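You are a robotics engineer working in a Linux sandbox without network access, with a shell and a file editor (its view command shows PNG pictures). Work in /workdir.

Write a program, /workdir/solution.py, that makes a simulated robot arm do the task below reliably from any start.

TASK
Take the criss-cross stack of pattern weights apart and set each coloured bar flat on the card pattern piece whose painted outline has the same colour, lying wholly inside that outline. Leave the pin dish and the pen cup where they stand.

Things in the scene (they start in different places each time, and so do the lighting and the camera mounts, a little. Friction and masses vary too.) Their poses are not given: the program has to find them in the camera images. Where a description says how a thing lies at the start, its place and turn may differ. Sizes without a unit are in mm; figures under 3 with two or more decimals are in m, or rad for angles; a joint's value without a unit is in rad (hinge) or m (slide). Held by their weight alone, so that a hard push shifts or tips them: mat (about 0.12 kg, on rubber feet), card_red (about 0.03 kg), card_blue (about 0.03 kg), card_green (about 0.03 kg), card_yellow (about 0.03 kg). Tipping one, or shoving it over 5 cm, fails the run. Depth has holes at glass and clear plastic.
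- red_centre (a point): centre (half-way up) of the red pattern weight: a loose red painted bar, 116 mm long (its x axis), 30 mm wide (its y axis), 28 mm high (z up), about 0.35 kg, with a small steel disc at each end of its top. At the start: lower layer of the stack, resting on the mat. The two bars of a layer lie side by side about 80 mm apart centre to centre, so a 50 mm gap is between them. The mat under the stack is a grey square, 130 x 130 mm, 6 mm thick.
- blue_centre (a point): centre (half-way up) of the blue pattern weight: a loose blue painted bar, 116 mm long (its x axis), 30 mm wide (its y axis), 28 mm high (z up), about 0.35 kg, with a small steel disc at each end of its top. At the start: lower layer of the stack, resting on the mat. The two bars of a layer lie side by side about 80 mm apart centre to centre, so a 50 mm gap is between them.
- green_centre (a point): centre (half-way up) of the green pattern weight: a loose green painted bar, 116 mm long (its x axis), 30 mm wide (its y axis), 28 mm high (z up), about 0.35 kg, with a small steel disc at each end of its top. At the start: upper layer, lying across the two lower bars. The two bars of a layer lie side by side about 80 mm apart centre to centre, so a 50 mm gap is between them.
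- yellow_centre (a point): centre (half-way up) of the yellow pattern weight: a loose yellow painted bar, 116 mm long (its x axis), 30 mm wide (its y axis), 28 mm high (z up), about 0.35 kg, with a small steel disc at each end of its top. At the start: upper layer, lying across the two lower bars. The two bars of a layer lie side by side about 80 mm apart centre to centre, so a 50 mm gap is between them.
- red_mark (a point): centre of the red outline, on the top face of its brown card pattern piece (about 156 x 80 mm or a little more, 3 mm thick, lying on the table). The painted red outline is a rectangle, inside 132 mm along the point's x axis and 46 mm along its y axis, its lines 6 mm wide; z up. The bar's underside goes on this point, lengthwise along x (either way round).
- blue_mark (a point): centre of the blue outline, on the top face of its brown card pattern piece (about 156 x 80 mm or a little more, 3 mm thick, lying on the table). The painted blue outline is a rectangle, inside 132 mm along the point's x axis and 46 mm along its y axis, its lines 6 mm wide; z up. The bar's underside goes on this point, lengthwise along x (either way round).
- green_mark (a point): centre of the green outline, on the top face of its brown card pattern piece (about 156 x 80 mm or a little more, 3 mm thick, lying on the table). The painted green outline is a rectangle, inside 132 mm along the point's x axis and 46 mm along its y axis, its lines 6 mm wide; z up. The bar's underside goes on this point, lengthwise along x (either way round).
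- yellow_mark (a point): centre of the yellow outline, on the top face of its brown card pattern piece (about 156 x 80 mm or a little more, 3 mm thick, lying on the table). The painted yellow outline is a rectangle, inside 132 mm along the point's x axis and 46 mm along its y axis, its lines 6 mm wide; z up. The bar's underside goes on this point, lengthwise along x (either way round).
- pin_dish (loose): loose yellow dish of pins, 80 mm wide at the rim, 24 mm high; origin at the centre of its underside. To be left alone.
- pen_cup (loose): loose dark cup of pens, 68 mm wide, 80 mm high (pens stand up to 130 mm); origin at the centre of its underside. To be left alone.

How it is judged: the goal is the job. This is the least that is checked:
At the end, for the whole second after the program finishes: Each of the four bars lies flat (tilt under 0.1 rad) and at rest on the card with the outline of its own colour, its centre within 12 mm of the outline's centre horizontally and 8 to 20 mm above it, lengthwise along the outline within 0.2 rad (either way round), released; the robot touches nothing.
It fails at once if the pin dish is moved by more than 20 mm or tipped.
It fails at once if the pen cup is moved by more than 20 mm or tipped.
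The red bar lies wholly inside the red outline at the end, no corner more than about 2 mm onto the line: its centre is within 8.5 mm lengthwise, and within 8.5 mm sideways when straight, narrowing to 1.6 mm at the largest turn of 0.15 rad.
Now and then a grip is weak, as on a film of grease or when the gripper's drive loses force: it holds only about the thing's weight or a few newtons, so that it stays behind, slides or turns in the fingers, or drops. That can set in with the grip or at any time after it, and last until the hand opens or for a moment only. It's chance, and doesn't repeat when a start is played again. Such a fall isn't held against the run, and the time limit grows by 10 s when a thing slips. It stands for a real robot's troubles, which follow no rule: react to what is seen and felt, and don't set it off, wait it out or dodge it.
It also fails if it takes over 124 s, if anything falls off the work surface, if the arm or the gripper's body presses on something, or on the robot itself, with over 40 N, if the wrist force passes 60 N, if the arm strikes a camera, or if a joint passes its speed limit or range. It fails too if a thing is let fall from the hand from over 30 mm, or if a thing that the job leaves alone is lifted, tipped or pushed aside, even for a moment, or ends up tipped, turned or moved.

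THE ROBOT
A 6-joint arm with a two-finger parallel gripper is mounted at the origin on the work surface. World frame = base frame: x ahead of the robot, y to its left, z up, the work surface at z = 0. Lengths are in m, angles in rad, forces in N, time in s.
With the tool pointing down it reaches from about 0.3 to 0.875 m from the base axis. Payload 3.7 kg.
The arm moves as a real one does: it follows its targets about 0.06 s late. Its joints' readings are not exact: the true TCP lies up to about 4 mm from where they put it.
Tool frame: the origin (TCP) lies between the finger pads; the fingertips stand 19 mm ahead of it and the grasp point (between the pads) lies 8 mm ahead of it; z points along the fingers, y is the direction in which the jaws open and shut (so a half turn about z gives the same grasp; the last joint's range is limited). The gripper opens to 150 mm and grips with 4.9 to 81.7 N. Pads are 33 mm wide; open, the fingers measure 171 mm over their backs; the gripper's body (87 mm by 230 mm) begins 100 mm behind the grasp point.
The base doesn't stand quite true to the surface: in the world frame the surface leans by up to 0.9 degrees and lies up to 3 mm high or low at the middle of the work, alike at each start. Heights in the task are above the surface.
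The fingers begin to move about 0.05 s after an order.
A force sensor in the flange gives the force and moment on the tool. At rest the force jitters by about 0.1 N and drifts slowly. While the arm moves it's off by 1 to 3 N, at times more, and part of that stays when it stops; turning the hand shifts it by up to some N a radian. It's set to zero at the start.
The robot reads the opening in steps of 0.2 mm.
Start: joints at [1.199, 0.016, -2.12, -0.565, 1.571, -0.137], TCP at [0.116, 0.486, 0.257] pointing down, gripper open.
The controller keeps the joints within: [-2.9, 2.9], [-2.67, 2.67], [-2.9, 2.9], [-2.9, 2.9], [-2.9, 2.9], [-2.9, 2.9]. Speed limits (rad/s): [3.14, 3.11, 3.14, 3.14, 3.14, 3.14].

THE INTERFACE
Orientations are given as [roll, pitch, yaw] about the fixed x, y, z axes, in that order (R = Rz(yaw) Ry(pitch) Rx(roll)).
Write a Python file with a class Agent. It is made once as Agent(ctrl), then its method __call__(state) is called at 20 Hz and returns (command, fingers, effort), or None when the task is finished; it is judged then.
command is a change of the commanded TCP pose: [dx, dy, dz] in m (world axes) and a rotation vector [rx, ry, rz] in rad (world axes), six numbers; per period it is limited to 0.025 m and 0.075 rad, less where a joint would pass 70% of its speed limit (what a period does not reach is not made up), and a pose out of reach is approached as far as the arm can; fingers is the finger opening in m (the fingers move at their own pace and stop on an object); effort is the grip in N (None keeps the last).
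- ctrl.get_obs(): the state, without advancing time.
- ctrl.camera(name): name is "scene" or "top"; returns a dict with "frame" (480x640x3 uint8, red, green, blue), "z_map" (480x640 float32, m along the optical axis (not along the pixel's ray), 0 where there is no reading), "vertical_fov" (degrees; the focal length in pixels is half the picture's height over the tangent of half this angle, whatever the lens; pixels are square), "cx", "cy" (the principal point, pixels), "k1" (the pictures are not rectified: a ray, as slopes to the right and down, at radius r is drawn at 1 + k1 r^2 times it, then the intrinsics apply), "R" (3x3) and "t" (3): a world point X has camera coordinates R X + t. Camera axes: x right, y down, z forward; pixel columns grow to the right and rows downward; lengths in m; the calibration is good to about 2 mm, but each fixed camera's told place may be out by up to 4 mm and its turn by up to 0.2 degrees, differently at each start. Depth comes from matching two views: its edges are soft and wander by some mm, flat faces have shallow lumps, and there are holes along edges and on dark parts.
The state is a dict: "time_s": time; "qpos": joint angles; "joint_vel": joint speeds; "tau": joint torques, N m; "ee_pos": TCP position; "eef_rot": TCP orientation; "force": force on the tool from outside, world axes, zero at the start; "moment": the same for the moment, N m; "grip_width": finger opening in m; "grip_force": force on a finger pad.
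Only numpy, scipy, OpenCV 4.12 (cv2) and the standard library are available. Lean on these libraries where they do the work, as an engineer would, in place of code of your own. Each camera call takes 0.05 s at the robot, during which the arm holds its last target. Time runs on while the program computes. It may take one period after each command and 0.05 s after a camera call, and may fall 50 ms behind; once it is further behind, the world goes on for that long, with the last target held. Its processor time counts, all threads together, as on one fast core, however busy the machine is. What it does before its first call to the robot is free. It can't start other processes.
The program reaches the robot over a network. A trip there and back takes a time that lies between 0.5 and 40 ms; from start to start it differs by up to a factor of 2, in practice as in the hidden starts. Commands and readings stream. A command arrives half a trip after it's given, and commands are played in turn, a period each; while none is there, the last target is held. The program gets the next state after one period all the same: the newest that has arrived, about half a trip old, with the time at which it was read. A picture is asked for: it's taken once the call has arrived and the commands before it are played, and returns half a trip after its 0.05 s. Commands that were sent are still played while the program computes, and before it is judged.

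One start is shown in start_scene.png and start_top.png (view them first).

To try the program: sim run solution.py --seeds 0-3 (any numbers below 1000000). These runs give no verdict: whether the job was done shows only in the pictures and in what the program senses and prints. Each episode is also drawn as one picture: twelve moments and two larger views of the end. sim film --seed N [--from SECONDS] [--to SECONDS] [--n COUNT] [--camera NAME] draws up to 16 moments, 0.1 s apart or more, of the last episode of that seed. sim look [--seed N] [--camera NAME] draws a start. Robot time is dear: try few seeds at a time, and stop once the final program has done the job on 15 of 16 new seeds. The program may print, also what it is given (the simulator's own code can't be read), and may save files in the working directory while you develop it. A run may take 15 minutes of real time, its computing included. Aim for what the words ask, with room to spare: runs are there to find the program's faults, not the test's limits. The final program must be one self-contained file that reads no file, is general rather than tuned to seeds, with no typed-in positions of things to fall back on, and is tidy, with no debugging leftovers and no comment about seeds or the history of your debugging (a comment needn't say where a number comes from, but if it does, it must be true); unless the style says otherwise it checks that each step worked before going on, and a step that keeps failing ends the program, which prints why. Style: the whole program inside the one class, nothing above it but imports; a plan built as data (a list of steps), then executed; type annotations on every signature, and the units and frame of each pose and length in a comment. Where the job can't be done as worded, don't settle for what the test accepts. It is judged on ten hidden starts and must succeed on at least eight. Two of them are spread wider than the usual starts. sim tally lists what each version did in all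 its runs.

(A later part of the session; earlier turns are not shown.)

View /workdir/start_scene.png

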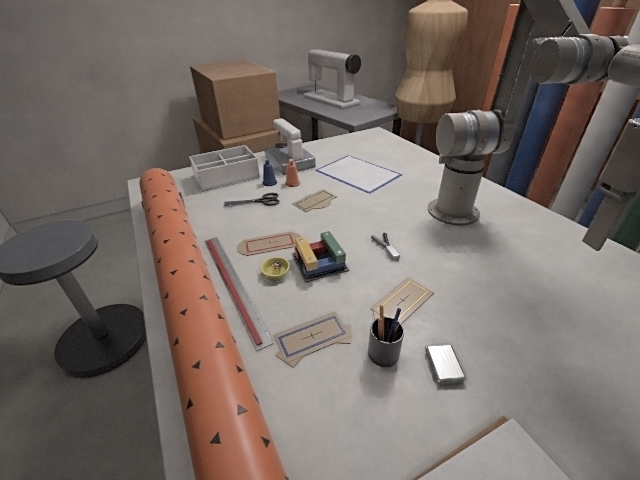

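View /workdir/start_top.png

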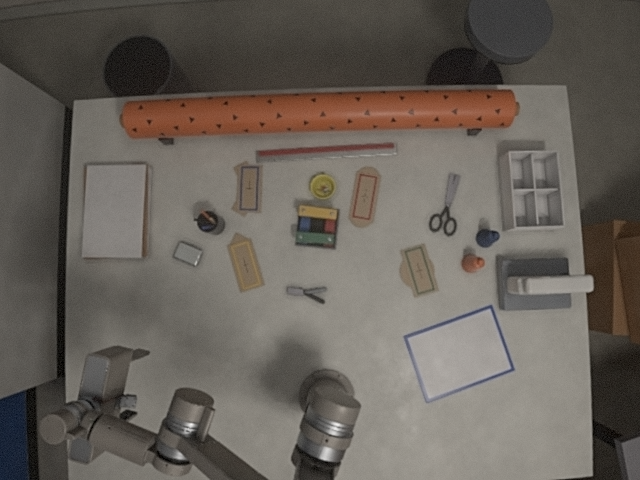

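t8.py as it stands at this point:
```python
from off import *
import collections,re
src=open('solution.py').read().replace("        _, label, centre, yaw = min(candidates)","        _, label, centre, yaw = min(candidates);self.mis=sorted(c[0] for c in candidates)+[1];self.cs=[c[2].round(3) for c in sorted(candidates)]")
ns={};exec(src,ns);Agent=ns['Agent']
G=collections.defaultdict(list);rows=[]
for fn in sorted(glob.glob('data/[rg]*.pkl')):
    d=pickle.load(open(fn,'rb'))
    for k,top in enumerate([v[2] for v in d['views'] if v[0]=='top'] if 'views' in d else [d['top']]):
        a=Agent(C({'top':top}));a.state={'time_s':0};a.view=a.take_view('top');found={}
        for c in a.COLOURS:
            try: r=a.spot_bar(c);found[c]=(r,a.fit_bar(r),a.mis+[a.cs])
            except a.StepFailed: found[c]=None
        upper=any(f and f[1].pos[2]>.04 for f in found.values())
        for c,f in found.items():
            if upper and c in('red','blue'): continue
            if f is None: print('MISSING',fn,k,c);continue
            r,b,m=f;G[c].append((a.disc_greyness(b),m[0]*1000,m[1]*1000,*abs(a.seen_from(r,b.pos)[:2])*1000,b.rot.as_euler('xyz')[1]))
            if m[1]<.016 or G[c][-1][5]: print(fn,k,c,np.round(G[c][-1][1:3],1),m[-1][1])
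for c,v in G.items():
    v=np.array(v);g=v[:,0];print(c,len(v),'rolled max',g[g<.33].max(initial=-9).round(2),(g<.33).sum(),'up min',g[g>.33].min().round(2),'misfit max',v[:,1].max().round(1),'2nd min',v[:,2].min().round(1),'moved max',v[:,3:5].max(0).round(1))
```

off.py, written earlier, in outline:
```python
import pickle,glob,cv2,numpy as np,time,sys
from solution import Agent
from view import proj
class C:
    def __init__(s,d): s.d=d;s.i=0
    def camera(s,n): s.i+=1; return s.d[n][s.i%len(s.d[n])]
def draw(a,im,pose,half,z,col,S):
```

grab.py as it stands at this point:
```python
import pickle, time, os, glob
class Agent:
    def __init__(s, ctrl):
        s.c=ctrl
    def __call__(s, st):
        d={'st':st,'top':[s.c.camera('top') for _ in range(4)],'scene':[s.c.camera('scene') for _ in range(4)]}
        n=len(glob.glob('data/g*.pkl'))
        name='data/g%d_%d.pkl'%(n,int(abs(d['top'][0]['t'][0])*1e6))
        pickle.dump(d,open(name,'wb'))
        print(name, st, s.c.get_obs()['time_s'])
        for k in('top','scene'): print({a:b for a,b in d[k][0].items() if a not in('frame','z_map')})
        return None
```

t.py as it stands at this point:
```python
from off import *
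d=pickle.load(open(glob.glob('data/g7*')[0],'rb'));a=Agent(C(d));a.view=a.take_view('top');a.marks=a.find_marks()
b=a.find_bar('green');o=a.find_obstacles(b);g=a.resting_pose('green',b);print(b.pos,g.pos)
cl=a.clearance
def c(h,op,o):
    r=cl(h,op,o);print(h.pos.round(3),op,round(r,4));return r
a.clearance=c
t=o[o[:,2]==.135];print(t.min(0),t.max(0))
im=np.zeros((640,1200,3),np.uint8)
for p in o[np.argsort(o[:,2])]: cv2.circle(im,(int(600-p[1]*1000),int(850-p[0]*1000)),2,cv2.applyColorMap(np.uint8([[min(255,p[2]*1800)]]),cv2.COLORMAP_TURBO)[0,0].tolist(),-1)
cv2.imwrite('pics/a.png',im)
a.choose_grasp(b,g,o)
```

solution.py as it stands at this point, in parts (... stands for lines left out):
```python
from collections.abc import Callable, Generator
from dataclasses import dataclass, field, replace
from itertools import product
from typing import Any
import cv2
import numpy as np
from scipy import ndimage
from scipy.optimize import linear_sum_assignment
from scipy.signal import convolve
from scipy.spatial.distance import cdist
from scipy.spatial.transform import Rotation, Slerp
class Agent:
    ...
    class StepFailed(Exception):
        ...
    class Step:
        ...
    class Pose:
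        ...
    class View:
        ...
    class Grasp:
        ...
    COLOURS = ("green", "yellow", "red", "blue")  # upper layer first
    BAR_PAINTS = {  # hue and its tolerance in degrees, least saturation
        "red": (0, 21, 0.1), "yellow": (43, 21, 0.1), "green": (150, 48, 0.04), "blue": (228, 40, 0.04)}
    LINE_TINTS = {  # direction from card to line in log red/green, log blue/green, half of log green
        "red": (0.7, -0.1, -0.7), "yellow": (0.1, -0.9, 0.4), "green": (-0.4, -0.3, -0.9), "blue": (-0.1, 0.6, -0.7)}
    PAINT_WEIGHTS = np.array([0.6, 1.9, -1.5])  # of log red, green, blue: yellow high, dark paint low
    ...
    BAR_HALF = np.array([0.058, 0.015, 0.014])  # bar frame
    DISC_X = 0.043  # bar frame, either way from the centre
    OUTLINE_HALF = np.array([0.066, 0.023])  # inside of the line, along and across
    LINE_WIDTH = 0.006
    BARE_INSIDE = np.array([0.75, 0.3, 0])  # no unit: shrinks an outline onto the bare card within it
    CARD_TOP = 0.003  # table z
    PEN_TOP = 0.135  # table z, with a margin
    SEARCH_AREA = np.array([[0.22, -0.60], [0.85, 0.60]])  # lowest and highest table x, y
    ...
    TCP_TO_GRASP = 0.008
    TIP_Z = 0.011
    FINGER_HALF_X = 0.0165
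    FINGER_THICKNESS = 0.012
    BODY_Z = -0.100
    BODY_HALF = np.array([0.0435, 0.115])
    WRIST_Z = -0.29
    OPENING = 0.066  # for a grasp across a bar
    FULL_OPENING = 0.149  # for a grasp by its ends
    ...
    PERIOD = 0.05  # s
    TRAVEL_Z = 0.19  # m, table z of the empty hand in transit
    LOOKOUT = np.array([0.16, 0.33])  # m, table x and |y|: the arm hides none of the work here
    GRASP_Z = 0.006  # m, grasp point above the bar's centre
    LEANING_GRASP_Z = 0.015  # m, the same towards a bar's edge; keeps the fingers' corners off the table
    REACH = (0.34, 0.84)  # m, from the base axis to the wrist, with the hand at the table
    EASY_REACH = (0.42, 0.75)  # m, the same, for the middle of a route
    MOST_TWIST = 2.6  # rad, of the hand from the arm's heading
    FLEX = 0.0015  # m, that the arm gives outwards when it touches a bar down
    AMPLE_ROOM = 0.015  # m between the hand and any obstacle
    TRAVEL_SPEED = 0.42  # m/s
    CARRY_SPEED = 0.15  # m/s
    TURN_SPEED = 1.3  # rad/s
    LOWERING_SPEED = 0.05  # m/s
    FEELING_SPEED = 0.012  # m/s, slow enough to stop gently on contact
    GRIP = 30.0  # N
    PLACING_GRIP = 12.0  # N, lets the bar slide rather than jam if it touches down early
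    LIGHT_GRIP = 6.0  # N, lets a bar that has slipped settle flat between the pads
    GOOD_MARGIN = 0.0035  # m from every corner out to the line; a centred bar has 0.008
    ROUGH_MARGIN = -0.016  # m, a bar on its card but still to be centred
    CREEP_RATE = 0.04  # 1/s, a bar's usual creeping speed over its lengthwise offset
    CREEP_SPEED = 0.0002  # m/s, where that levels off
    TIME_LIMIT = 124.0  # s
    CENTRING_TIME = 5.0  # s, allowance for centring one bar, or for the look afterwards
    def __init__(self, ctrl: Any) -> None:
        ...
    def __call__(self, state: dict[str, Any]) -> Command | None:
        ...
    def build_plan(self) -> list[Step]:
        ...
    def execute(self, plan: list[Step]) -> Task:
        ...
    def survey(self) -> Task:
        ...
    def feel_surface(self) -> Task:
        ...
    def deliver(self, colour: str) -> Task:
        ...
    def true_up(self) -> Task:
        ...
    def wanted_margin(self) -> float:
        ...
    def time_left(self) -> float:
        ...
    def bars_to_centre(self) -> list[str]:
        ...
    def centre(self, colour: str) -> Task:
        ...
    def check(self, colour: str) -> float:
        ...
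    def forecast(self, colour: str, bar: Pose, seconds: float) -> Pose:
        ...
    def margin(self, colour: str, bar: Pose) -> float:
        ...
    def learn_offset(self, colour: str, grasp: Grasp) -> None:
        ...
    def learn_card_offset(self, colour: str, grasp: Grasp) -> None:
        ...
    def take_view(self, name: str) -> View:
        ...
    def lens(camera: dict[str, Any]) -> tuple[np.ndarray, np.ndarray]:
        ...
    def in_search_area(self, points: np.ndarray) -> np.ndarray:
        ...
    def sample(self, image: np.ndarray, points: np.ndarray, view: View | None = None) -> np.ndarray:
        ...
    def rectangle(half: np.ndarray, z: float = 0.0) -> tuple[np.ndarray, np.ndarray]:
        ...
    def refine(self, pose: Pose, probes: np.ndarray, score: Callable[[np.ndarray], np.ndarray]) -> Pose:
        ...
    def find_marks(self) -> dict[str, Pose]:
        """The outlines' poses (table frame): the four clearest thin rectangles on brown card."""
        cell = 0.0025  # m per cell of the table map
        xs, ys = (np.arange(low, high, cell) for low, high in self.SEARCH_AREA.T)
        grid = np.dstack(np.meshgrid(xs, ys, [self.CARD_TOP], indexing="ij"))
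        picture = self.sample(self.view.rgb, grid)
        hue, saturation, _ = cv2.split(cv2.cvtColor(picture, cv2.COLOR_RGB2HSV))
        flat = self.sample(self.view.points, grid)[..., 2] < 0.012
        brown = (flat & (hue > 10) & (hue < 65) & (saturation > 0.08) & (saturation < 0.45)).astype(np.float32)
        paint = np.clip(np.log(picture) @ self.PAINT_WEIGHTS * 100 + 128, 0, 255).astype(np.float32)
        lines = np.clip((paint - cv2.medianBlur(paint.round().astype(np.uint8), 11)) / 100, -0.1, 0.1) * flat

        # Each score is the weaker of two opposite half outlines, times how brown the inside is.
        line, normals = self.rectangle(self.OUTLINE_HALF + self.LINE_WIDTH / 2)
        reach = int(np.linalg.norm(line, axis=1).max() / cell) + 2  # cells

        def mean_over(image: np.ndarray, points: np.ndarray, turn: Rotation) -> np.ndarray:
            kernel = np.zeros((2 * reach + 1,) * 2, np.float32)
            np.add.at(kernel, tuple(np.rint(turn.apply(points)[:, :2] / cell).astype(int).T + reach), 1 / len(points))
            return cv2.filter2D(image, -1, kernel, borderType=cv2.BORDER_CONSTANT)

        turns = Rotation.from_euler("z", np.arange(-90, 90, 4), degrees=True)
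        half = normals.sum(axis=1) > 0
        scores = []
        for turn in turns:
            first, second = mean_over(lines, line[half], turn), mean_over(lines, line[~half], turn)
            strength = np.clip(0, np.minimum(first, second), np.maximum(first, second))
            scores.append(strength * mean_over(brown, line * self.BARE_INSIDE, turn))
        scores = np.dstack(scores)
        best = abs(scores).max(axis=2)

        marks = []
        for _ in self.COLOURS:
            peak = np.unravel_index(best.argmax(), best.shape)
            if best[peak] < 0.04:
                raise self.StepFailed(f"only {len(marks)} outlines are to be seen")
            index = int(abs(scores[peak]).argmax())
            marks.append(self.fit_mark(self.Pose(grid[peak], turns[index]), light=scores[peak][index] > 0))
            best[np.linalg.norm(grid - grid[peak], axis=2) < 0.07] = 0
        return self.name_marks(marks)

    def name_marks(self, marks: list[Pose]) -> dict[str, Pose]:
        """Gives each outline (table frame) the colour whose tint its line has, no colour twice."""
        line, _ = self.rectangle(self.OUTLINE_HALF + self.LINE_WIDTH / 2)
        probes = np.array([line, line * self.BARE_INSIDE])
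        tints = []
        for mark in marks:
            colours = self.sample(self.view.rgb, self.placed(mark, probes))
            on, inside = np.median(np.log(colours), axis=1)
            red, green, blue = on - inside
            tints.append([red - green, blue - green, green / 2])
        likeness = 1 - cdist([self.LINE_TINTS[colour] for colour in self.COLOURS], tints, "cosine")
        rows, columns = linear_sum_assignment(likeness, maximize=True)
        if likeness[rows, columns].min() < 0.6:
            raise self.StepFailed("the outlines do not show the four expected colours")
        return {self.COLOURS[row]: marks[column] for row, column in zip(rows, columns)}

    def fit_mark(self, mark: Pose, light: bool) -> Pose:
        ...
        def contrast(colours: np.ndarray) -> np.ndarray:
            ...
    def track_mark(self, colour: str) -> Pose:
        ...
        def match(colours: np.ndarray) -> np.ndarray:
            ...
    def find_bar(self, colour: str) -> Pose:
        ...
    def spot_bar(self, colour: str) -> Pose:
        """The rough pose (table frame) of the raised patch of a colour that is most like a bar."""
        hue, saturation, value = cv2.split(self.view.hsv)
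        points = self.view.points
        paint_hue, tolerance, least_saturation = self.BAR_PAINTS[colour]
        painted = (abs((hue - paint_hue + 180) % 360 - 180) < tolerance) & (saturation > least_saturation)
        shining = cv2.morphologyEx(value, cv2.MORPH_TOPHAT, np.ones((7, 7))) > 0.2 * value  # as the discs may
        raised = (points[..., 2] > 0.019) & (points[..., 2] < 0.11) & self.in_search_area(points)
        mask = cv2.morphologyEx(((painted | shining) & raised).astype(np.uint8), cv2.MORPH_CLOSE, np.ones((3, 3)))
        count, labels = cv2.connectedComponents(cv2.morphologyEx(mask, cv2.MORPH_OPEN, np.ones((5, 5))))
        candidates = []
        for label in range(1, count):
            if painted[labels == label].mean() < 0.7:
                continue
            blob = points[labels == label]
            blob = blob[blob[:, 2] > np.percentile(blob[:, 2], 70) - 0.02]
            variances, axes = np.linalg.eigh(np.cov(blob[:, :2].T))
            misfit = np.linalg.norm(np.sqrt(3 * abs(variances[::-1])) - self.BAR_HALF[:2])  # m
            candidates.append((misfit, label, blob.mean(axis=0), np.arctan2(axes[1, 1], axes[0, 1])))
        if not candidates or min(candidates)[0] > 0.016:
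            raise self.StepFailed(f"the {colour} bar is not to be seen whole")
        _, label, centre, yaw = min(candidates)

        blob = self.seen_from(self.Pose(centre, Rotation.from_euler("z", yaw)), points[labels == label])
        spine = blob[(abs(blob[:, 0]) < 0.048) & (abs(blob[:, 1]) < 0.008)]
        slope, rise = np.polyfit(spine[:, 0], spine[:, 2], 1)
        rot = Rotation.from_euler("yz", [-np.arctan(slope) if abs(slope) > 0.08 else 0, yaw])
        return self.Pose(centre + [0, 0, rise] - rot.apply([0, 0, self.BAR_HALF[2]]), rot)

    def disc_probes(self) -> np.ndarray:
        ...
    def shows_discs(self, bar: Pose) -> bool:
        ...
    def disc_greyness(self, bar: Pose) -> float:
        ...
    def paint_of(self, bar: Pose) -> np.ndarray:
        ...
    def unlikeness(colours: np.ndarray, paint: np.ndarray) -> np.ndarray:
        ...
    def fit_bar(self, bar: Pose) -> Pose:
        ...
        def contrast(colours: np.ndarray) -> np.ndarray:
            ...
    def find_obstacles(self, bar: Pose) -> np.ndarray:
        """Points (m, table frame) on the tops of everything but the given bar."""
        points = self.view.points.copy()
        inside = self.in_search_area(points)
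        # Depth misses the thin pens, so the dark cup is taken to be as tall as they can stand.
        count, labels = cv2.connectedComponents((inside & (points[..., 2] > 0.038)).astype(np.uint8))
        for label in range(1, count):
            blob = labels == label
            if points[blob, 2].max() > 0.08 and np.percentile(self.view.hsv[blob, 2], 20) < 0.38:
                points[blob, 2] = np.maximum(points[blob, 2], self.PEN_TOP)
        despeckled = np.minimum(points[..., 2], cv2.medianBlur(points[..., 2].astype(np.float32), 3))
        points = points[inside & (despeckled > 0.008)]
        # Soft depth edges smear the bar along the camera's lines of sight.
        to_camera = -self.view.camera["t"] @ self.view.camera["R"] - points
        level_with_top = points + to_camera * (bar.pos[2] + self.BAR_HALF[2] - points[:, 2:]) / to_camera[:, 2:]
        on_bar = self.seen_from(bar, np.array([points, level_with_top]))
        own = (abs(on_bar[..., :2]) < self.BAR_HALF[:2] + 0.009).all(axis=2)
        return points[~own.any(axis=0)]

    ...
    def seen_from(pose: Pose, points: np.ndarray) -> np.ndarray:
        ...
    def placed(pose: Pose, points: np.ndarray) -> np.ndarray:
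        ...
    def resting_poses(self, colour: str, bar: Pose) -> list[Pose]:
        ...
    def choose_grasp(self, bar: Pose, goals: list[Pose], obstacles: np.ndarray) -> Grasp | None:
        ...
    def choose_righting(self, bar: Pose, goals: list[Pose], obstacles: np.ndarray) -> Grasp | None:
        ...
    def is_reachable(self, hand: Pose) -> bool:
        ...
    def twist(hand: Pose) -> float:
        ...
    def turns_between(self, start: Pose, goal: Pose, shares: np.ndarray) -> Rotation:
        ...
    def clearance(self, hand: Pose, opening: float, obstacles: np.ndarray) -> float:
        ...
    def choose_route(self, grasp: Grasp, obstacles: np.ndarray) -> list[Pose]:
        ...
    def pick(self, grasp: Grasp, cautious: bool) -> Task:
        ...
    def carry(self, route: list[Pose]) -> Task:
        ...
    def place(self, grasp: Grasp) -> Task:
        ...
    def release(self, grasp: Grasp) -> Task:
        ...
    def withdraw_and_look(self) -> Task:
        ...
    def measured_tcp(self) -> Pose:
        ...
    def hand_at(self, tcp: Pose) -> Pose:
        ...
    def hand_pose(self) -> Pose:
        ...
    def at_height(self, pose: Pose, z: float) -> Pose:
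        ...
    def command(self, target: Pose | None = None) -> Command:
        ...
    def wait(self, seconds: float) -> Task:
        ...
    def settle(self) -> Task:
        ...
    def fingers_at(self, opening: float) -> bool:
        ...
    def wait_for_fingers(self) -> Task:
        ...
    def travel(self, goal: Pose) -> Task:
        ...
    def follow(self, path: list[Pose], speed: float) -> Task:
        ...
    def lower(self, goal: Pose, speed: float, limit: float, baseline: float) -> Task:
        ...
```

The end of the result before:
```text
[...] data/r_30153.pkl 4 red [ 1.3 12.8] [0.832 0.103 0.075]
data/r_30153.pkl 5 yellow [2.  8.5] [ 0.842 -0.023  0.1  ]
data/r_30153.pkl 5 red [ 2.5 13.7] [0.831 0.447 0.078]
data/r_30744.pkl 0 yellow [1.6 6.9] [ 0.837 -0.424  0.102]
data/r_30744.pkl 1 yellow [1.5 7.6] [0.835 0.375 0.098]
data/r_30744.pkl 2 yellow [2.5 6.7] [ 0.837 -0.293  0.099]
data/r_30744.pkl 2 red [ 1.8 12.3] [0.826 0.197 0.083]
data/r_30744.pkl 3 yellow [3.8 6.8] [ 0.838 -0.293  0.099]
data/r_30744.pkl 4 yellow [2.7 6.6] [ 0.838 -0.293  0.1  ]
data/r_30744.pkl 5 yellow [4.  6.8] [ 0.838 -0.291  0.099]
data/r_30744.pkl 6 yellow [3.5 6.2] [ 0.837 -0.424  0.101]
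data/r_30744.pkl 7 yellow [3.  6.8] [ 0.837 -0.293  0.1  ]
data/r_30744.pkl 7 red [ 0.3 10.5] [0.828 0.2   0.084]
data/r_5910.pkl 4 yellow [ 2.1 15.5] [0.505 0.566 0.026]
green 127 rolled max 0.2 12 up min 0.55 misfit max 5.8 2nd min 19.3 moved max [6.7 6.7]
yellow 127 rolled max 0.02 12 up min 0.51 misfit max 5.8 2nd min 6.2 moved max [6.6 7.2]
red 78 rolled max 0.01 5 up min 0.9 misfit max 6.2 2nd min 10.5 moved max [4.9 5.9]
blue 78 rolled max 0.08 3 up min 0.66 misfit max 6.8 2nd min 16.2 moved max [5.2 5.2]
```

```bash
cd /workdir; python3 - <<'E'
s=open('solution.py').read()
def rep(a,b):
    global s
    assert a in s,a
    s=s.replace(a,b)
def cut(a,b,new):
    global s
    i=s.index(a);j=s.index(b,i);s=s[:i]+new+s[j:]
cut("            if painted[labels == label].mean()","        _, label, centre, yaw",'''            patch = (labels == label).astype(np.uint8)
            blob = points[patch > 0]
            top = np.percentile(blob[:, 2], 70)
            blob = blob[blob[:, 2] > top - 0.02]
            centre = blob.mean(axis=0)
            if painted[patch > 0].mean() < 0.7 or np.linalg.norm(centre[:2]) > self.REACH[1]:
                continue
            variances, axes = np.linalg.eigh(np.cov(blob[:, :2].T))
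            misfit = np.linalg.norm(np.sqrt(3 * abs(variances[::-1])) - self.BAR_HALF[:2])  # m
            around = cv2.dilate(patch, np.ones((11, 11))) > cv2.dilate(patch, np.ones((7, 7)))
            misfit += 0.025 * (points[around, 2] > top - 0.012).mean()  # a bar stands free, an edge does not
            candidates.append((misfit, label, centre, np.arctan2(axes[1, 1], axes[0, 1])))
        if not candidates or min(candidates)[0] > 0.02:
            raise self.StepFailed(f"the {colour} bar is not to be seen whole")
''')
open('solution.py','w').write(s)
E
python3 t8.py; awk 'length>120{print FNR": "length}' solution.py; sim run solution.py --seeds 204,206,207
```

```text
green 127 rolled max 0.2 12 up min 0.55 misfit max 6.3 2nd min 30.4 moved max [6.7 6.7]
yellow 127 rolled max 0.02 12 up min 0.51 misfit max 5.8 2nd min 20.2 moved max [6.6 7.2]
red 78 rolled max 0.01 5 up min 0.9 misfit max 6.2 2nd min 25.5 moved max [4.9 5.9]
blue 78 rolled max 0.08 3 up min 0.66 misfit max 6.8 2nd min 22.6 moved max [5.2 5.2]
seed 204: ran (78.03 s, 1.72 s of it while the program computed)
  peaks (forces smoothed over 0.04 s; joint_speed as a share of its limit): {'wrist_N': 8.57, 'joint_speed': 0.53}
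  printed:
    69.1 s, true_up: a bar is too near its line (margins in mm: green 6.6, yellow 7.3, red 3.0, blue 6.0)
    Margins to the lines in mm: green 5.9, yellow 7.3, red 7.5, blue 5.1
    Done after 76.6 s.
seed 206: ran (73.32 s, 1.1 s of it while the program computed)
  peaks (forces smoothed over 0.04 s; joint_speed as a share of its limit): {'wrist_N': 26.45, 'joint_speed': 0.58}
  printed:
    Margins to the lines in mm: green 6.4, yellow 4.7, red 6.5, blue 5.4
    Done after 71.9 s.
seed 207: ran (84.85 s, 1.3 s of it while the program computed)
  peaks (forces smoothed over 0.04 s; joint_speed as a share of its limit): {'wrist_N': 13.95, 'joint_speed': 0.65}
  printed:
    12.1 s, deliver green: the bar slipped out of the fingers
    Margins to the lines in mm: green 6.6, yellow 6.3, red 4.5, blue 6.8
    Done after 83.4 s.
seed 204 drawn, picture: /workdir/pics/film_54_204.png
seed 206 drawn, picture: /workdir/pics/film_54_206.png
seed 207 drawn, picture: /workdir/pics/film_54_207.png
3 run
```

```bash
cd /workdir; python3 - <<'E'
s=open('solution.py').read()
s=s.replace("            index = int(abs","            self.pk=getattr(self,'pk',[])+[best[peak]]\n            index = int(abs")
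s=s.replace("        return self.name_marks(marks)","        self.pk.append(best.max())\n        return self.name_marks(marks)")
s=s.replace("        if likeness[rows","        self.lk=likeness[rows,columns].min()\n        if likeness[rows")
s=s.replace("        _, label, centre, yaw = min(candidates)","        _, label, centre, yaw = min(candidates);self.mis=sorted(c[0] for c in candidates)+[.1]")
s+='''
    def build_plan(s): return [s.Step("survey",(),1),s.Step("rep",(),1)]
    def rep(s):
        yield s.command()
        row='R pk %.3f nxt %.3f lk %.2f rmin %.2f rmax %.2f'%(s.pk[3],s.pk[4],s.lk,min(np.linalg.norm(m.pos) for m in s.marks.values()),max(np.linalg.norm(m.pos) for m in s.marks.values()))
        for c in s.COLOURS[:2]:
            b=s.find_bar(c);o=s.find_obstacles(b);g=s.choose_grasp(b,s.resting_poses(c,b)[:1],o)
            row+=' | %.0f/%.0f d%.2f r%.2f '%(s.mis[0]*1e3,s.mis[1]*1e3,s.disc_greyness(b),np.linalg.norm(b.pos[:2]))+('NONE' if g is None else 'op%.0f cl%.0f'%(g.opening*1e3,1e3*s.clearance(g.place,g.opening,o)))
        b=s.find_bar('green');b2=s.find_bar('yellow');o=s.find_obstacles(b);o=o[(np.linalg.norm(o[:,:2]-(b.pos+b2.pos)[:2]/2,axis=1)>.09)]
        for c in s.COLOURS[2:]:
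          for sg in(1,-1):
            l=s.Pose(np.r_[(b.pos+b2.pos)[:2]/2,.02]+b.rot.apply([sg*.04,0,0]),b.rot*Rotation.from_euler('z',np.pi/2));g=s.choose_grasp(l,s.resting_poses(c,l)[:1],o)
            row+=' NONE' if g is None else ' %.0f:%.0f'%(g.opening*1e3,1e3*min(s.clearance(p,g.opening,o) for p in(g.pick,g.place)))
        print(row,'pens',(o[:,2]==s.PEN_TOP).sum())
'''
open('dbg.py','w').write(s)
E
sim run dbg.py --seeds 300-329 | grep -v -E 'peaks|printed|Done|drawn' | paste - - | cut -c1-10,55-
```

```text
seed 300: computed)	    R pk 0.061 nxt 0.044 lk 0.87 rmin 0.51 rmax 0.68 | 1/100 d0.88 r0.50 op66 cl55 | 1/38 d0.73 r0.57 op66 cl98 66:75 66:39 66:67 66:39 pens 0
seed 301: computed)	    R pk 0.091 nxt 0.030 lk 0.98 rmin 0.44 rmax 0.65 | 2/42 d0.87 r0.54 op66 cl150 | 1/59 d0.81 r0.62 op66 cl73 66:47 66:47 66:47 66:47 pens 586
seed 302: computed)	    R pk 0.098 nxt 0.031 lk 1.00 rmin 0.51 rmax 0.66 | 1/100 d0.91 r0.52 op66 cl53 | 1/45 d0.63 r0.44 op66 cl75 66:19 66:19 66:116 66:116 pens 683
seed 303: computed)	    R pk 0.095 nxt 0.029 lk 0.98 rmin 0.46 rmax 0.62 | 1/100 d0.91 r0.45 op66 cl93 | 2/50 d0.84 r0.52 op66 cl92 66:55 66:55 66:71 66:71 pens 421
seed 304: computed)	    R pk 0.095 nxt 0.026 lk 0.98 rmin 0.52 rmax 0.70 | 2/100 d0.84 r0.52 op66 cl79 | 2/58 d0.96 r0.60 op66 cl165 66:39 66:46 66:15 66:15 pens 0
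seed 305: computed)	    R pk 0.096 nxt 0.029 lk 1.00 rmin 0.43 rmax 0.63 | 3/100 d0.90 r0.62 op66 cl105 | 1/59 d0.74 r0.69 op66 cl81 149:74 66:14 66:75 66:43 pens 657
seed 306: computed)	    R pk 0.084 nxt 0.027 lk 0.92 rmin 0.45 rmax 0.70 | 2/100 d0.91 r0.63 op66 cl98 | 2/46 d0.81 r0.59 op66 cl112 66:47 66:26 66:36 66:26 pens 0
seed 307: computed)	    R pk 0.097 nxt 0.034 lk 0.99 rmin 0.49 rmax 0.70 | 5/100 d0.91 r0.51 op66 cl88 | 2/47 d1.11 r0.55 op66 cl99 149:43 149:22 66:91 66:57 pens 437
seed 308: computed)	    R pk 0.067 nxt 0.032 lk 0.92 rmin 0.49 rmax 0.71 | 1/100 d0.90 r0.51 op149 cl42 | 1/50 d0.86 r0.59 op66 cl32 66:81 66:81 66:81 66:81 pens 390
seed 309: computed)	    R pk 0.082 nxt 0.031 lk 0.87 rmin 0.45 rmax 0.70 | 1/100 d0.72 r0.51 op66 cl15 | 3/52 d0.74 r0.57 op66 cl89 66:49 66:20 66:76 66:20 pens 455
seed 310: computed)	    R pk 0.096 nxt 0.029 lk 0.99 rmin 0.46 rmax 0.67 | 4/100 d0.95 r0.69 op66 cl107 | 2/46 d0.83 r0.62 op66 cl70 149:13 66:22 149:13 66:22 pens 420
seed 311: computed)	    R pk 0.091 nxt 0.032 lk 0.97 rmin 0.53 rmax 0.63 | 2/42 d0.83 r0.56 op66 cl94 | 1/100 d0.94 r0.64 op66 cl47 66:63 66:39 66:35 66:35 pens 421
seed 312: computed)	    R pk 0.097 nxt 0.031 lk 0.97 rmin 0.46 rmax 0.67 | 1/100 d0.84 r0.62 op66 cl11 | 2/57 d0.90 r0.55 op66 cl139 66:16 66:83 66:16 66:96 pens 435
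seed 313: computed)	    R pk 0.096 nxt 0.029 lk 0.98 rmin 0.45 rmax 0.57 | 0/100 d0.91 r0.62 op66 cl89 | 1/57 d0.64 r0.69 op66 cl97 66:15 66:78 66:15 66:78 pens 614
seed 314: computed)	    R pk 0.095 nxt 0.030 lk 0.99 rmin 0.50 rmax 0.67 | 1/100 d0.67 r0.70 op66 cl77 | 2/60 d0.86 r0.62 op66 cl103 66:12 66:55 66:12 66:55 pens 418
seed 315: computed)	    R pk 0.084 nxt 0.027 lk 0.92 rmin 0.44 rmax 0.58 | 1/45 d0.86 r0.61 op66 cl120 | 1/48 d0.68 r0.53 op66 cl101 66:33 66:33 66:94 66:43 pens 434
seed 316: computed)	    R pk 0.087 nxt 0.029 lk 0.93 rmin 0.49 rmax 0.58 | 2/100 d0.78 r0.62 op66 cl71 | 1/48 d0.90 r0.55 op66 cl44 149:55 66:46 149:74 66:65 pens 431
seed 317: computed)	    R pk 0.098 nxt 0.033 lk 0.99 rmin 0.47 rmax 0.63 | 2/100 d0.86 r0.53 op66 cl92 | 1/100 d0.77 r0.60 op66 cl116 66:23 66:38 66:23 66:79 pens 0
seed 318: omputed)	    R pk 0.087 nxt 0.027 lk 0.96 rmin 0.45 rmax 0.61 | 1/32 d0.92 r0.64 op66 cl74 | 2/61 d0.63 r0.56 op66 cl27 66:33 66:109 66:33 66:59 pens 0
seed 319: computed)	    R pk 0.098 nxt 0.028 lk 0.99 rmin 0.47 rmax 0.61 | 1/100 d0.89 r0.58 op66 cl11 | 2/42 d0.65 r0.66 op66 cl60 66:75 66:36 66:75 66:36 pens 361
seed 320: omputed)	    R pk 0.099 nxt 0.026 lk 0.99 rmin 0.50 rmax 0.65 | 3/100 d0.92 r0.71 op66 cl99 | 2/59 d0.65 r0.63 op66 cl107 66:42 66:87 66:42 66:62 pens 365
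seed 321: computed)	    R pk 0.098 nxt 0.029 lk 0.98 rmin 0.43 rmax 0.64 | 1/100 d1.04 r0.57 op66 cl84 | 3/100 d0.69 r0.65 op66 cl81 66:14 66:59 66:14 66:51 pens 623
seed 322: computed)	    R pk 0.095 nxt 0.029 lk 0.98 rmin 0.45 rmax 0.60 | 2/100 d0.87 r0.54 op66 cl51 | 1/66 d0.67 r0.62 op66 cl151 66:39 66:73 66:39 66:75 pens 0
seed 323: computed)	    R pk 0.093 nxt 0.033 lk 0.96 rmin 0.43 rmax 0.65 | 2/39 d0.91 r0.63 op66 cl80 | 2/59 d0.90 r0.57 op66 cl112 66:52 66:52 149:19 149:38 pens 434
seed 324: computed)	    R pk 0.098 nxt 0.029 lk 0.97 rmin 0.50 rmax 0.69 | 2/100 d0.89 r0.53 op66 cl114 | 1/49 d0.81 r0.48 op66 cl68 66:66 66:19 66:66 66:19 pens 582
seed 325: computed)	    R pk 0.096 nxt 0.028 lk 0.99 rmin 0.44 rmax 0.58 | 5/100 d0.66 r0.60 op66 cl107 | 1/57 d0.82 r0.66 op66 cl39 66:71 66:35 66:40 66:35 pens 410
seed 326: computed)	    R pk 0.096 nxt 0.030 lk 0.97 rmin 0.53 rmax 0.66 | 1/100 d0.88 r0.50 op66 cl41 | 3/60 d0.76 r0.57 op66 cl87 66:33 66:53 66:33 66:40 pens 426
seed 327: computed)	    R pk 0.096 nxt 0.029 lk 0.98 rmin 0.46 rmax 0.58 | 2/100 d0.50 r0.69 op66 cl111 | 2/51 d1.05 r0.61 op66 cl54 66:25 66:43 66:25 66:99 pens 659
seed 328: computed)	    R pk 0.096 nxt 0.029 lk 0.99 rmin 0.45 rmax 0.69 | 1/100 d0.88 r0.54 op66 cl74 | 3/59 d0.78 r0.63 op66 cl20 66:43 66:28 66:43 66:28 pens 684
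seed 329: omputed)	    R pk 0.070 nxt 0.028 lk 0.90 rmin 0.44 rmax 0.68 | 2/100 d0.84 r0.61 op66 cl95 | 2/52 d0.78 r0.56 op66 cl33 66:75 66:37 66:26 66:26 pens 0
30 run
```

```bash
cd /workdir; sed -i "s#data/g%d#data/gx%d#" grab.py; sim run grab.py --seeds 300,304,306,317,318,322,329 >/dev/null; cat > t9.py <<'E'
from off import *
t=[]
for fn in sorted(glob.glob('data/g*.pkl')):
    d=pickle.load(open(fn,'rb'));a=Agent(C(d));a.state={'time_s':0};v=a.view=a.take_view('top');P=v.points
    n,l=cv2.connectedComponents((a.in_search_area(P)&(P[...,2]>.038)).astype(np.uint8));row=''
    for i in range(1,n):
        b=l==i
        if b.sum()>40 and P[b,2].max()>.07 and P[b,0].mean()<.8 and P[b,0].mean()>.3: row+=' (%.2f,%.2f) h%.3f v%.2f/%.2f s%.2f |'%(*P[b].mean(0)[:2],P[b,2].max(),*np.percentile(v.hsv[b,2],[20,50]),np.median(v.hsv[b,1]))
    print(fn[5:9],row)
    if 'gx' in fn: t.append(cv2.resize(np.clip(v.rgb[120:330,140:520]*200,0,255).astype(np.uint8),None,fx=2,fy=2,interpolation=cv2.INTER_CUBIC))
t.append(t[0]*0);cv2.imwrite('pics/a.png',np.vstack([np.hstack(t[i:i+2]) for i in range(0,8,2)])[...,::-1])
E
python3 t9.py
```

View /workdir/pics/a.png

```text
g0_1  (0.73,0.49) h0.107 v0.22/0.43 s0.12 | (0.62,-0.58) h0.085 v1.01/1.05 s0.03 | (0.50,-0.52) h0.096 v0.47/0.56 s0.39 | (0.41,-0.49) h0.099 v0.91/0.99 s0.50 | (0.33,-0.57) h0.172 v0.73/0.81 s0.07 |
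g1_3  (0.62,-0.58) h0.085 v0.97/0.99 s0.01 | (0.60,0.41) h0.106 v0.15/0.36 s0.16 | (0.47,-0.53) h0.098 v0.45/0.53 s0.43 | (0.34,-0.57) h0.173 v0.59/0.68 s0.04 | (0.39,-0.47) h0.100 v0.79/0.90 s0.51 |
g2_6  (0.62,-0.58) h0.086 v0.99/1.03 s0.01 | (0.56,0.34) h0.104 v0.20/0.40 s0.14 | (0.40,-0.46) h0.097 v0.82/0.96 s0.51 | (0.33,-0.57) h0.170 v0.64/0.72 s0.04 | (0.35,-0.39) h0.100 v0.46/0.57 s0.41 |
g3_2  (0.62,-0.58) h0.087 v0.87/0.94 s0.04 | (0.60,0.38) h0.105 v0.21/0.48 s0.08 | (0.50,-0.52) h0.100 v0.46/0.53 s0.41 | (0.41,-0.46) h0.100 v0.75/0.81 s0.50 | (0.33,-0.57) h0.171 v0.56/0.62 s0.05 |
g4_1  (0.62,-0.58) h0.084 v0.94/0.97 s0.01 | (0.56,0.36) h0.102 v0.18/0.39 s0.12 | (0.50,-0.50) h0.097 v0.46/0.54 s0.42 | (0.40,-0.48) h0.098 v0.82/0.90 s0.52 | (0.33,-0.57) h0.173 v0.58/0.66 s0.06 |
g5_1  (0.61,-0.58) h0.086 v0.87/0.92 s0.01 | (0.55,0.37) h0.103 v0.15/0.37 s0.17 | (0.47,-0.53) h0.098 v0.47/0.60 s0.38 | (0.38,-0.49) h0.098 v0.79/0.97 s0.45 | (0.32,-0.57) h0.172 v0.72/0.85 s0.06 |
g6_3  (0.62,-0.58) h0.084 v0.94/0.96 s0.01 | (0.61,0.38) h0.109 v0.31/0.45 s0.13 | (0.45,-0.49) h0.097 v0.54/0.67 s0.30 | (0.33,-0.57) h0.171 v0.73/0.82 s0.04 | (0.37,-0.47) h0.100 v0.88/1.03 s0.41 |
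g7_1  (0.62,-0.58) h0.085 v0.91/0.94 s0.02 | (0.62,0.41) h0.105 v0.24/0.40 s0.17 | (0.48,-0.53) h0.101 v0.39/0.54 s0.42 | (0.33,-0.57) h0.173 v0.61/0.69 s0.04 | (0.37,-0.49) h0.098 v0.73/0.90 s0.50 |
gx10  (0.62,-0.58) h0.085 v0.97/1.03 s0.03 | (0.60,0.40) h0.101 v0.44/0.54 s0.03 | (0.52,-0.52) h0.098 v0.53/0.63 s0.29 | (0.42,-0.47) h0.096 v0.80/0.94 s0.44 | (0.33,-0.57) h0.173 v0.62/0.71 s0.07 |
gx11  (0.62,-0.58) h0.090 v0.91/0.96 s0.02 | (0.56,0.42) h0.106 v0.41/0.55 s0.08 | (0.51,-0.51) h0.099 v0.50/0.57 s0.27 | (0.41,-0.48) h0.100 v0.78/0.85 s0.44 | (0.33,-0.57) h0.174 v0.59/0.65 s0.02 |
gx12  (0.62,-0.59) h0.084 v0.99/1.01 s0.03 | (0.63,0.35) h0.100 v0.44/0.58 s0.07 | (0.46,-0.53) h0.097 v0.57/0.63 s0.29 | (0.33,-0.57) h0.173 v0.65/0.73 s0.06 | (0.36,-0.49) h0.098 v0.86/0.93 s0.44 |
gx13  (0.62,-0.59) h0.087 v0.95/1.00 s0.01 | (0.64,0.39) h0.101 v0.42/0.55 s0.05 | (0.52,-0.49) h0.101 v0.55/0.62 s0.38 | (0.41,-0.50) h0.100 v0.80/0.89 s0.48 | (0.33,-0.57) h0.172 v0.61/0.69 s0.04 |
gx14  (0.61,-0.58) h0.085 v0.97/0.98 s0.01 | (0.55,0.39) h0.105 v0.51/0.58 s0.03 | (0.47,-0.50) h0.097 v0.50/0.57 s0.31 | (0.33,-0.57) h0.173 v0.60/0.70 s0.03 | (0.37,-0.47) h0.101 v0.82/0.91 s0.46 |
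gx8_  (0.62,-0.58) h0.085 v0.95/0.97 s0.01 | (0.62,0.39) h0.105 v0.40/0.50 s0.04 | (0.50,-0.52) h0.099 v0.51/0.58 s0.36 | (0.41,-0.49) h0.100 v0.83/0.90 s0.49 | (0.33,-0.57) h0.170 v0.58/0.73 s0.03 |
gx9_  (0.62,-0.58) h0.083 v1.02/1.04 s0.02 | (0.60,0.40) h0.104 v0.43/0.55 s0.05 | (0.48,-0.53) h0.100 v0.56/0.63 s0.36 | (0.39,-0.50) h0.097 v0.86/0.95 s0.46 | (0.33,-0.57) h0.173 v0.66/0.75 s0.04 |
```

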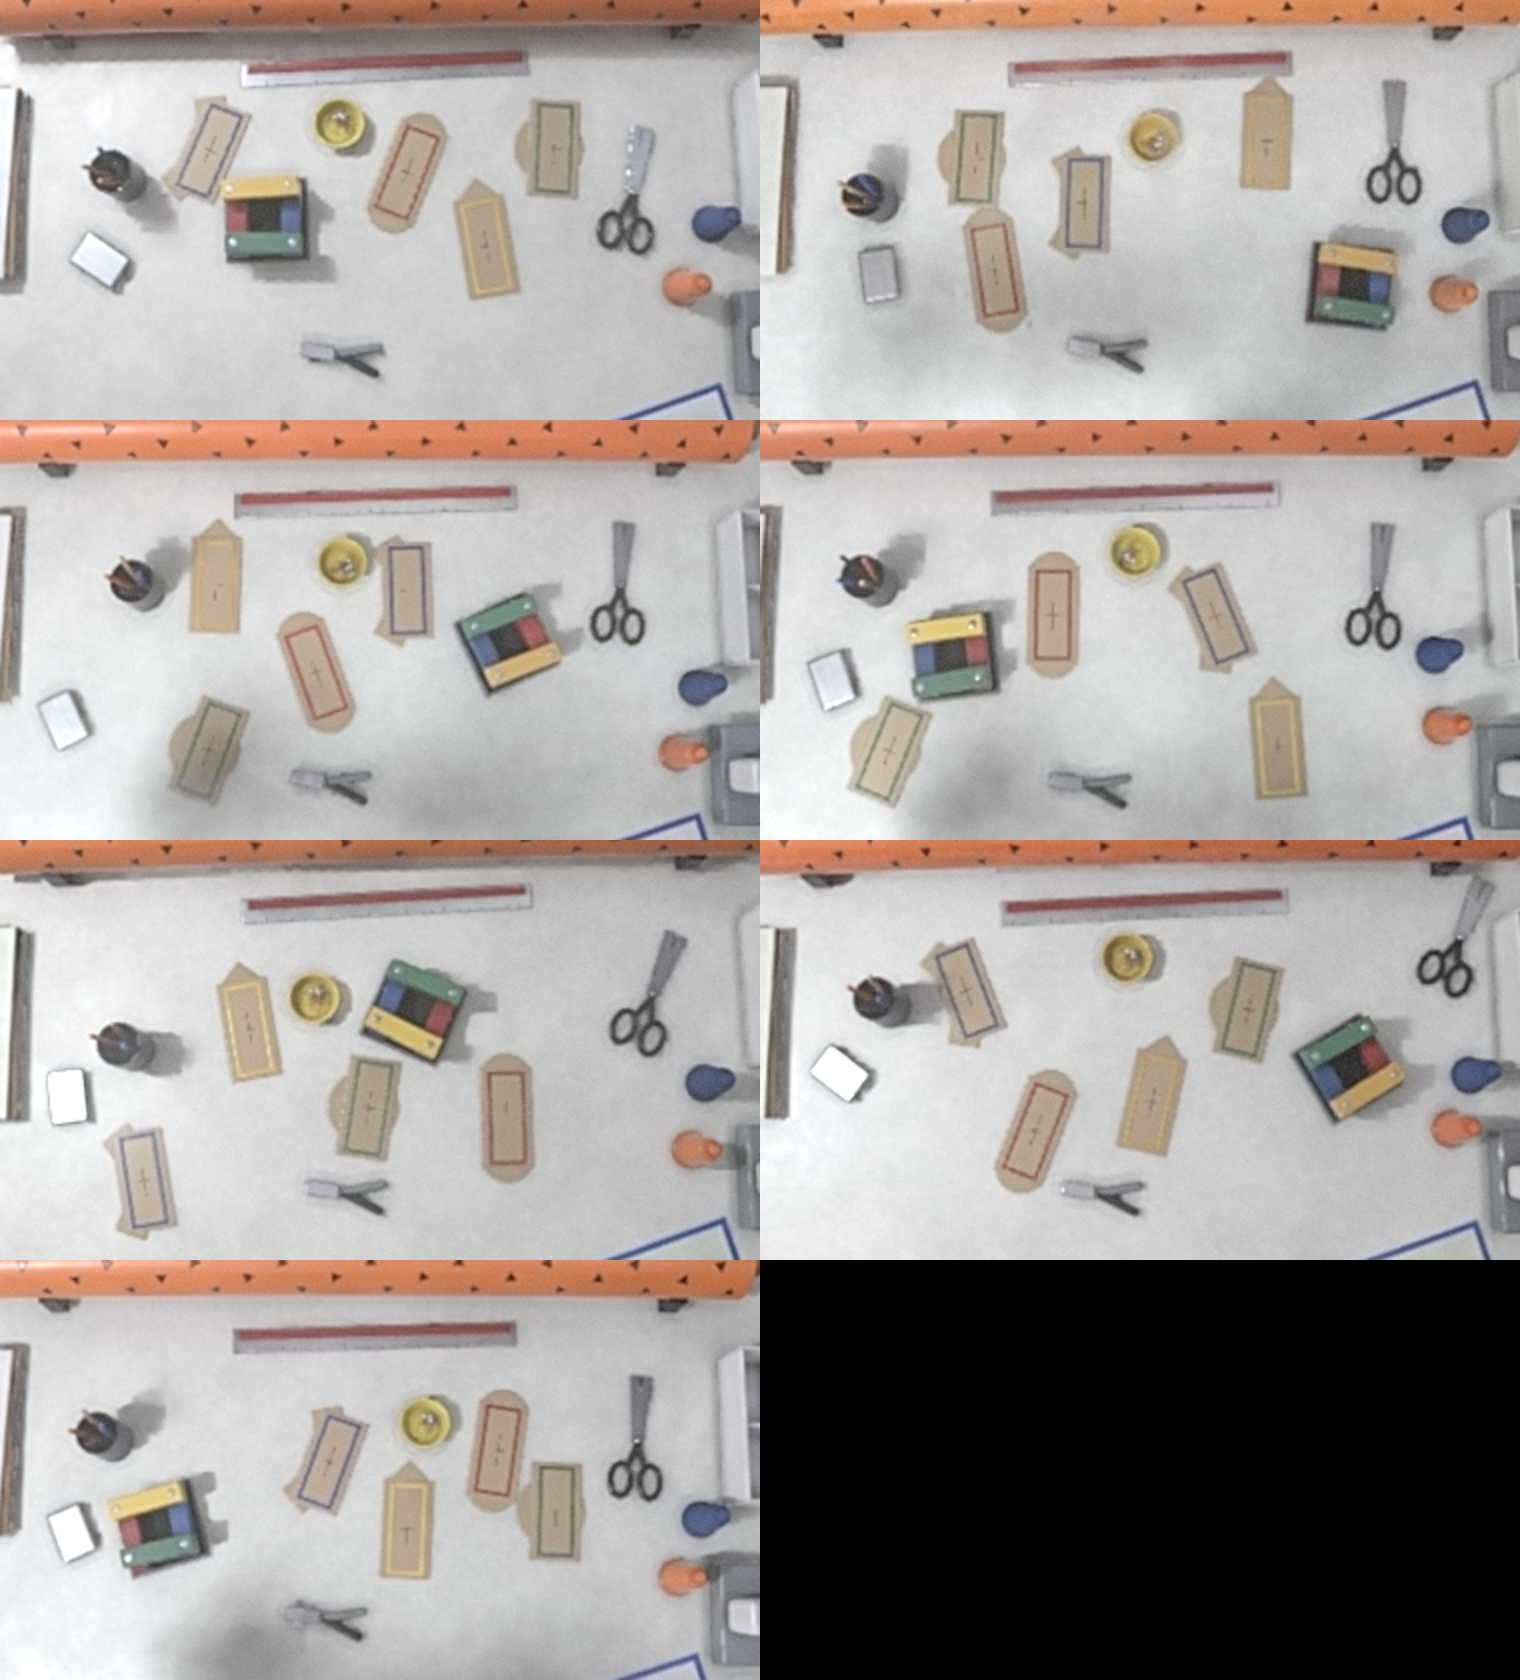

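```bash
cd /workdir; python3 - <<'E'
s=open('solution.py').read()
a='''            if points[blob, 2].max() > 0.08 and np.percentile(self.view.hsv[blob, 2], 20) < 0.38:
'''
assert a in s
s=s.replace(a,'''            _, saturation, value = np.median(self.view.hsv[blob], axis=0)
            if 0.075 < points[blob, 2].max() < 0.15 and saturation * value < 0.13 and value < 0.8:
''').replace("so the dark cup is taken","so a tall, dark or grey thing is taken")
open('solution.py','w').write(s)
E
python3 - <<'E'
from off import *
for fn in sorted(glob.glob('data/g*.pkl')):
    d=pickle.load(open(fn,'rb'));a=Agent(C(d));a.state={'time_s':0};a.view=a.take_view('top');o=a.find_obstacles(a.find_bar('green'));p=o[o[:,2]==a.PEN_TOP];print(len(p),p[:,:2].mean(0).round(2),np.ptp(p[:,:2],axis=0).round(2),end='; ')
E
awk 'length>120{print FNR": "length}' solution.py; md5sum solution.py; sim run solution.py --seeds 400-407 | grep -v drawn
```

```text
538 [0.73 0.49] [0.08 0.1 ]; 429 [0.6  0.41] [0.07 0.09]; 364 [0.56 0.34] [0.07 0.08]; 418 [0.6  0.38] [0.08 0.09]; 411 [0.56 0.36] [0.08 0.09]; 412 [0.55 0.37] [0.07 0.1 ]; 408 [0.61 0.38] [0.08 0.08]; 438 [0.62 0.41] [0.08 0.09]; 441 [0.6 0.4] [0.08 0.09]; 420 [0.56 0.42] [0.07 0.08]; 376 [0.63 0.35] [0.08 0.08]; 439 [0.64 0.39] [0.08 0.08]; 387 [0.55 0.39] [0.07 0.1 ]; 467 [0.62 0.39] [0.08 0.09]; 434 [0.6 0.4] [0.07 0.1 ]; feeaf2c3ad66db028da517ad3bc6a214  solution.py
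seed 400: ran (63.56 s, 1.57 s of it while the program computed)
  peaks (forces smoothed over 0.04 s; joint_speed as a share of its limit): {'wrist_N': 8.18, 'joint_speed': 0.7}
  printed:
    Margins to the lines in mm: green 4.6, yellow 6.5, red 5.2, blue 5.3
    Done after 62.0 s.
seed 401: ran (65.11 s, 1.54 s of it while the program computed)
  peaks (forces smoothed over 0.04 s; joint_speed as a share of its limit): {'wrist_N': 8.67, 'joint_speed': 0.67}
  printed:
    Margins to the lines in mm: green 6.5, yellow 7.0, red 4.1, blue 5.0
    Done after 63.6 s.
seed 402: ran (70.09 s, 1.66 s of it while the program computed)
  peaks (forces smoothed over 0.04 s; joint_speed as a share of its limit): {'wrist_N': 15.12, 'joint_speed': 0.59}
  printed:
    Margins to the lines in mm: green 4.3, yellow 6.4, red 7.3, blue 5.1
    Done after 68.6 s.
seed 403: ran (82.57 s, 2.02 s of it while the program computed)
  peaks (forces smoothed over 0.04 s; joint_speed as a share of its limit): {'wrist_N': 7.2, 'joint_speed': 0.7}
  printed:
    73.5 s, true_up: a bar is too near its line (margins in mm: green 3.4, yellow 6.6, red 6.8, blue 4.3)
    Margins to the lines in mm: green 7.3, yellow 6.7, red 6.0, blue 4.2
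    Done after 81.1 s.
seed 404: ran (62.21 s, 1.5 s of it while the program computed)
  peaks (forces smoothed over 0.04 s; joint_speed as a share of its limit): {'wrist_N': 12.96, 'joint_speed': 0.53}
  printed:
    Margins to the lines in mm: green 6.6, yellow 4.2, red 5.0, blue 6.2
    Done after 60.8 s.
seed 405: ran (72.53 s, 1.57 s of it while the program computed)
  peaks (forces smoothed over 0.04 s; joint_speed as a share of its limit): {'wrist_N': 10.1, 'joint_speed': 0.62}
  printed:
    Margins to the lines in mm: green 6.7, yellow 4.6, red 5.1, blue 4.0
    Done after 71.1 s.
seed 406: ran (68.96 s, 1.39 s of it while the program computed)
  peaks (forces smoothed over 0.04 s; joint_speed as a share of its limit): {'wrist_N': 10.44, 'joint_speed': 0.67}
  printed:
    Margins to the lines in mm: green 6.5, yellow 6.3, red 7.1, blue 4.5
    Done after 67.5 s.
seed 407: ran (69.65 s, 1.42 s of it while the program computed)
  peaks (forces smoothed over 0.04 s; joint_speed as a share of its limit): {'wrist_N': 11.68, 'joint_speed': 0.63}
  printed:
    Margins to the lines in mm: green 7.3, yellow 7.0, red 3.8, blue 4.6
    Done after 68.2 s.
8 run
```

```bash
cd /workdir; sim run solution.py --seeds 408-415 | grep -v drawn; sim film --seed 400 --from 0 --to 70 --n 2 --camera top; sim look --seed 400 --camera top; ls -t pics | head -4
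```

```text
seed 408: ran (78.26 s, 1.75 s of it while the program computed)
  peaks (forces smoothed over 0.04 s; joint_speed as a share of its limit): {'wrist_N': 10.46, 'joint_speed': 0.53}
  printed:
    33.9 s, deliver red: the bar slipped out of the fingers
    Margins to the lines in mm: green 7.1, yellow 7.0, red 7.8, blue 4.7
    Done after 76.8 s.
seed 409: ran (68.26 s, 1.48 s of it while the program computed)
  peaks (forces smoothed over 0.04 s; joint_speed as a share of its limit): {'wrist_N': 17.28, 'joint_speed': 0.69}
  printed:
    Margins to the lines in mm: green 6.5, yellow 7.1, red 4.2, blue 6.4
    Done after 66.9 s.
seed 410: ran (74.33 s, 1.55 s of it while the program computed)
  peaks (forces smoothed over 0.04 s; joint_speed as a share of its limit): {'wrist_N': 14.59, 'joint_speed': 0.6}
  printed:
    Margins to the lines in mm: green 7.1, yellow 7.5, red 6.5, blue 4.6
    Done after 72.9 s.
seed 411: ran (74.22 s, 1.49 s of it while the program computed)
  peaks (forces smoothed over 0.04 s; joint_speed as a share of its limit): {'wrist_N': 11.91, 'joint_speed': 0.63}
  printed:
    Margins to the lines in mm: green 6.5, yellow 3.9, red 5.8, blue 4.7
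    Done after 72.7 s.
seed 412: ran (80.42 s, 1.34 s of it while the program computed)
  peaks (forces smoothed over 0.04 s; joint_speed as a share of its limit): {'wrist_N': 17.37, 'joint_speed': 0.68}
  printed:
    27.1 s, deliver yellow: the bar slipped out of the fingers
    Margins to the lines in mm: green 5.3, yellow 5.8, red 5.1, blue 5.8
    Done after 79.0 s.
seed 413: ran (76.78 s, 1.46 s of it while the program computed)
  peaks (forces smoothed over 0.04 s; joint_speed as a share of its limit): {'wrist_N': 12.87, 'joint_speed': 0.62}
  printed:
    50.0 s, deliver blue: the bar slipped out of the fingers
    Margins to the lines in mm: green 6.8, yellow 7.6, red 4.0, blue 5.9
    Done after 75.3 s.
seed 414: ran (128.57 s, 1.72 s of it while the program computed)
  peaks (forces smoothed over 0.04 s; joint_speed as a share of its limit): {'wrist_N': 12.83, 'joint_speed': 0.65}
  printed:
    67.3 s, true_up: the bar does not lie flat on its card with its discs up
    80.5 s, true_up: the bar does not lie flat on its card with its discs up
    92.9 s, true_up: the bar does not lie flat on its card with its discs up
    99.0 s, true_up: the bar slipped out of the fingers
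    114.6 s, true_up: the bar does not lie flat on its card with its discs up
    127.0 s, true_up: the bar does not lie flat on its card with its discs up
    Stopped: 'true_up' failed 6 times, for the reasons above.
seed 415: ran (71.62 s, 1.27 s of it while the program computed)
  peaks (forces smoothed over 0.04 s; joint_speed as a share of its limit): {'wrist_N': 11.23, 'joint_speed': 0.63}
  printed:
    Margins to the lines in mm: green 5.9, yellow 7.3, red 5.4, blue 4.0
    Done after 70.2 s.
8 run
picture: /workdir/pics/part_5_400.png
picture: /workdir/pics/look_1.png
look_1.png
part_5_400.png
film_107_415.png
film_107_414.png
```

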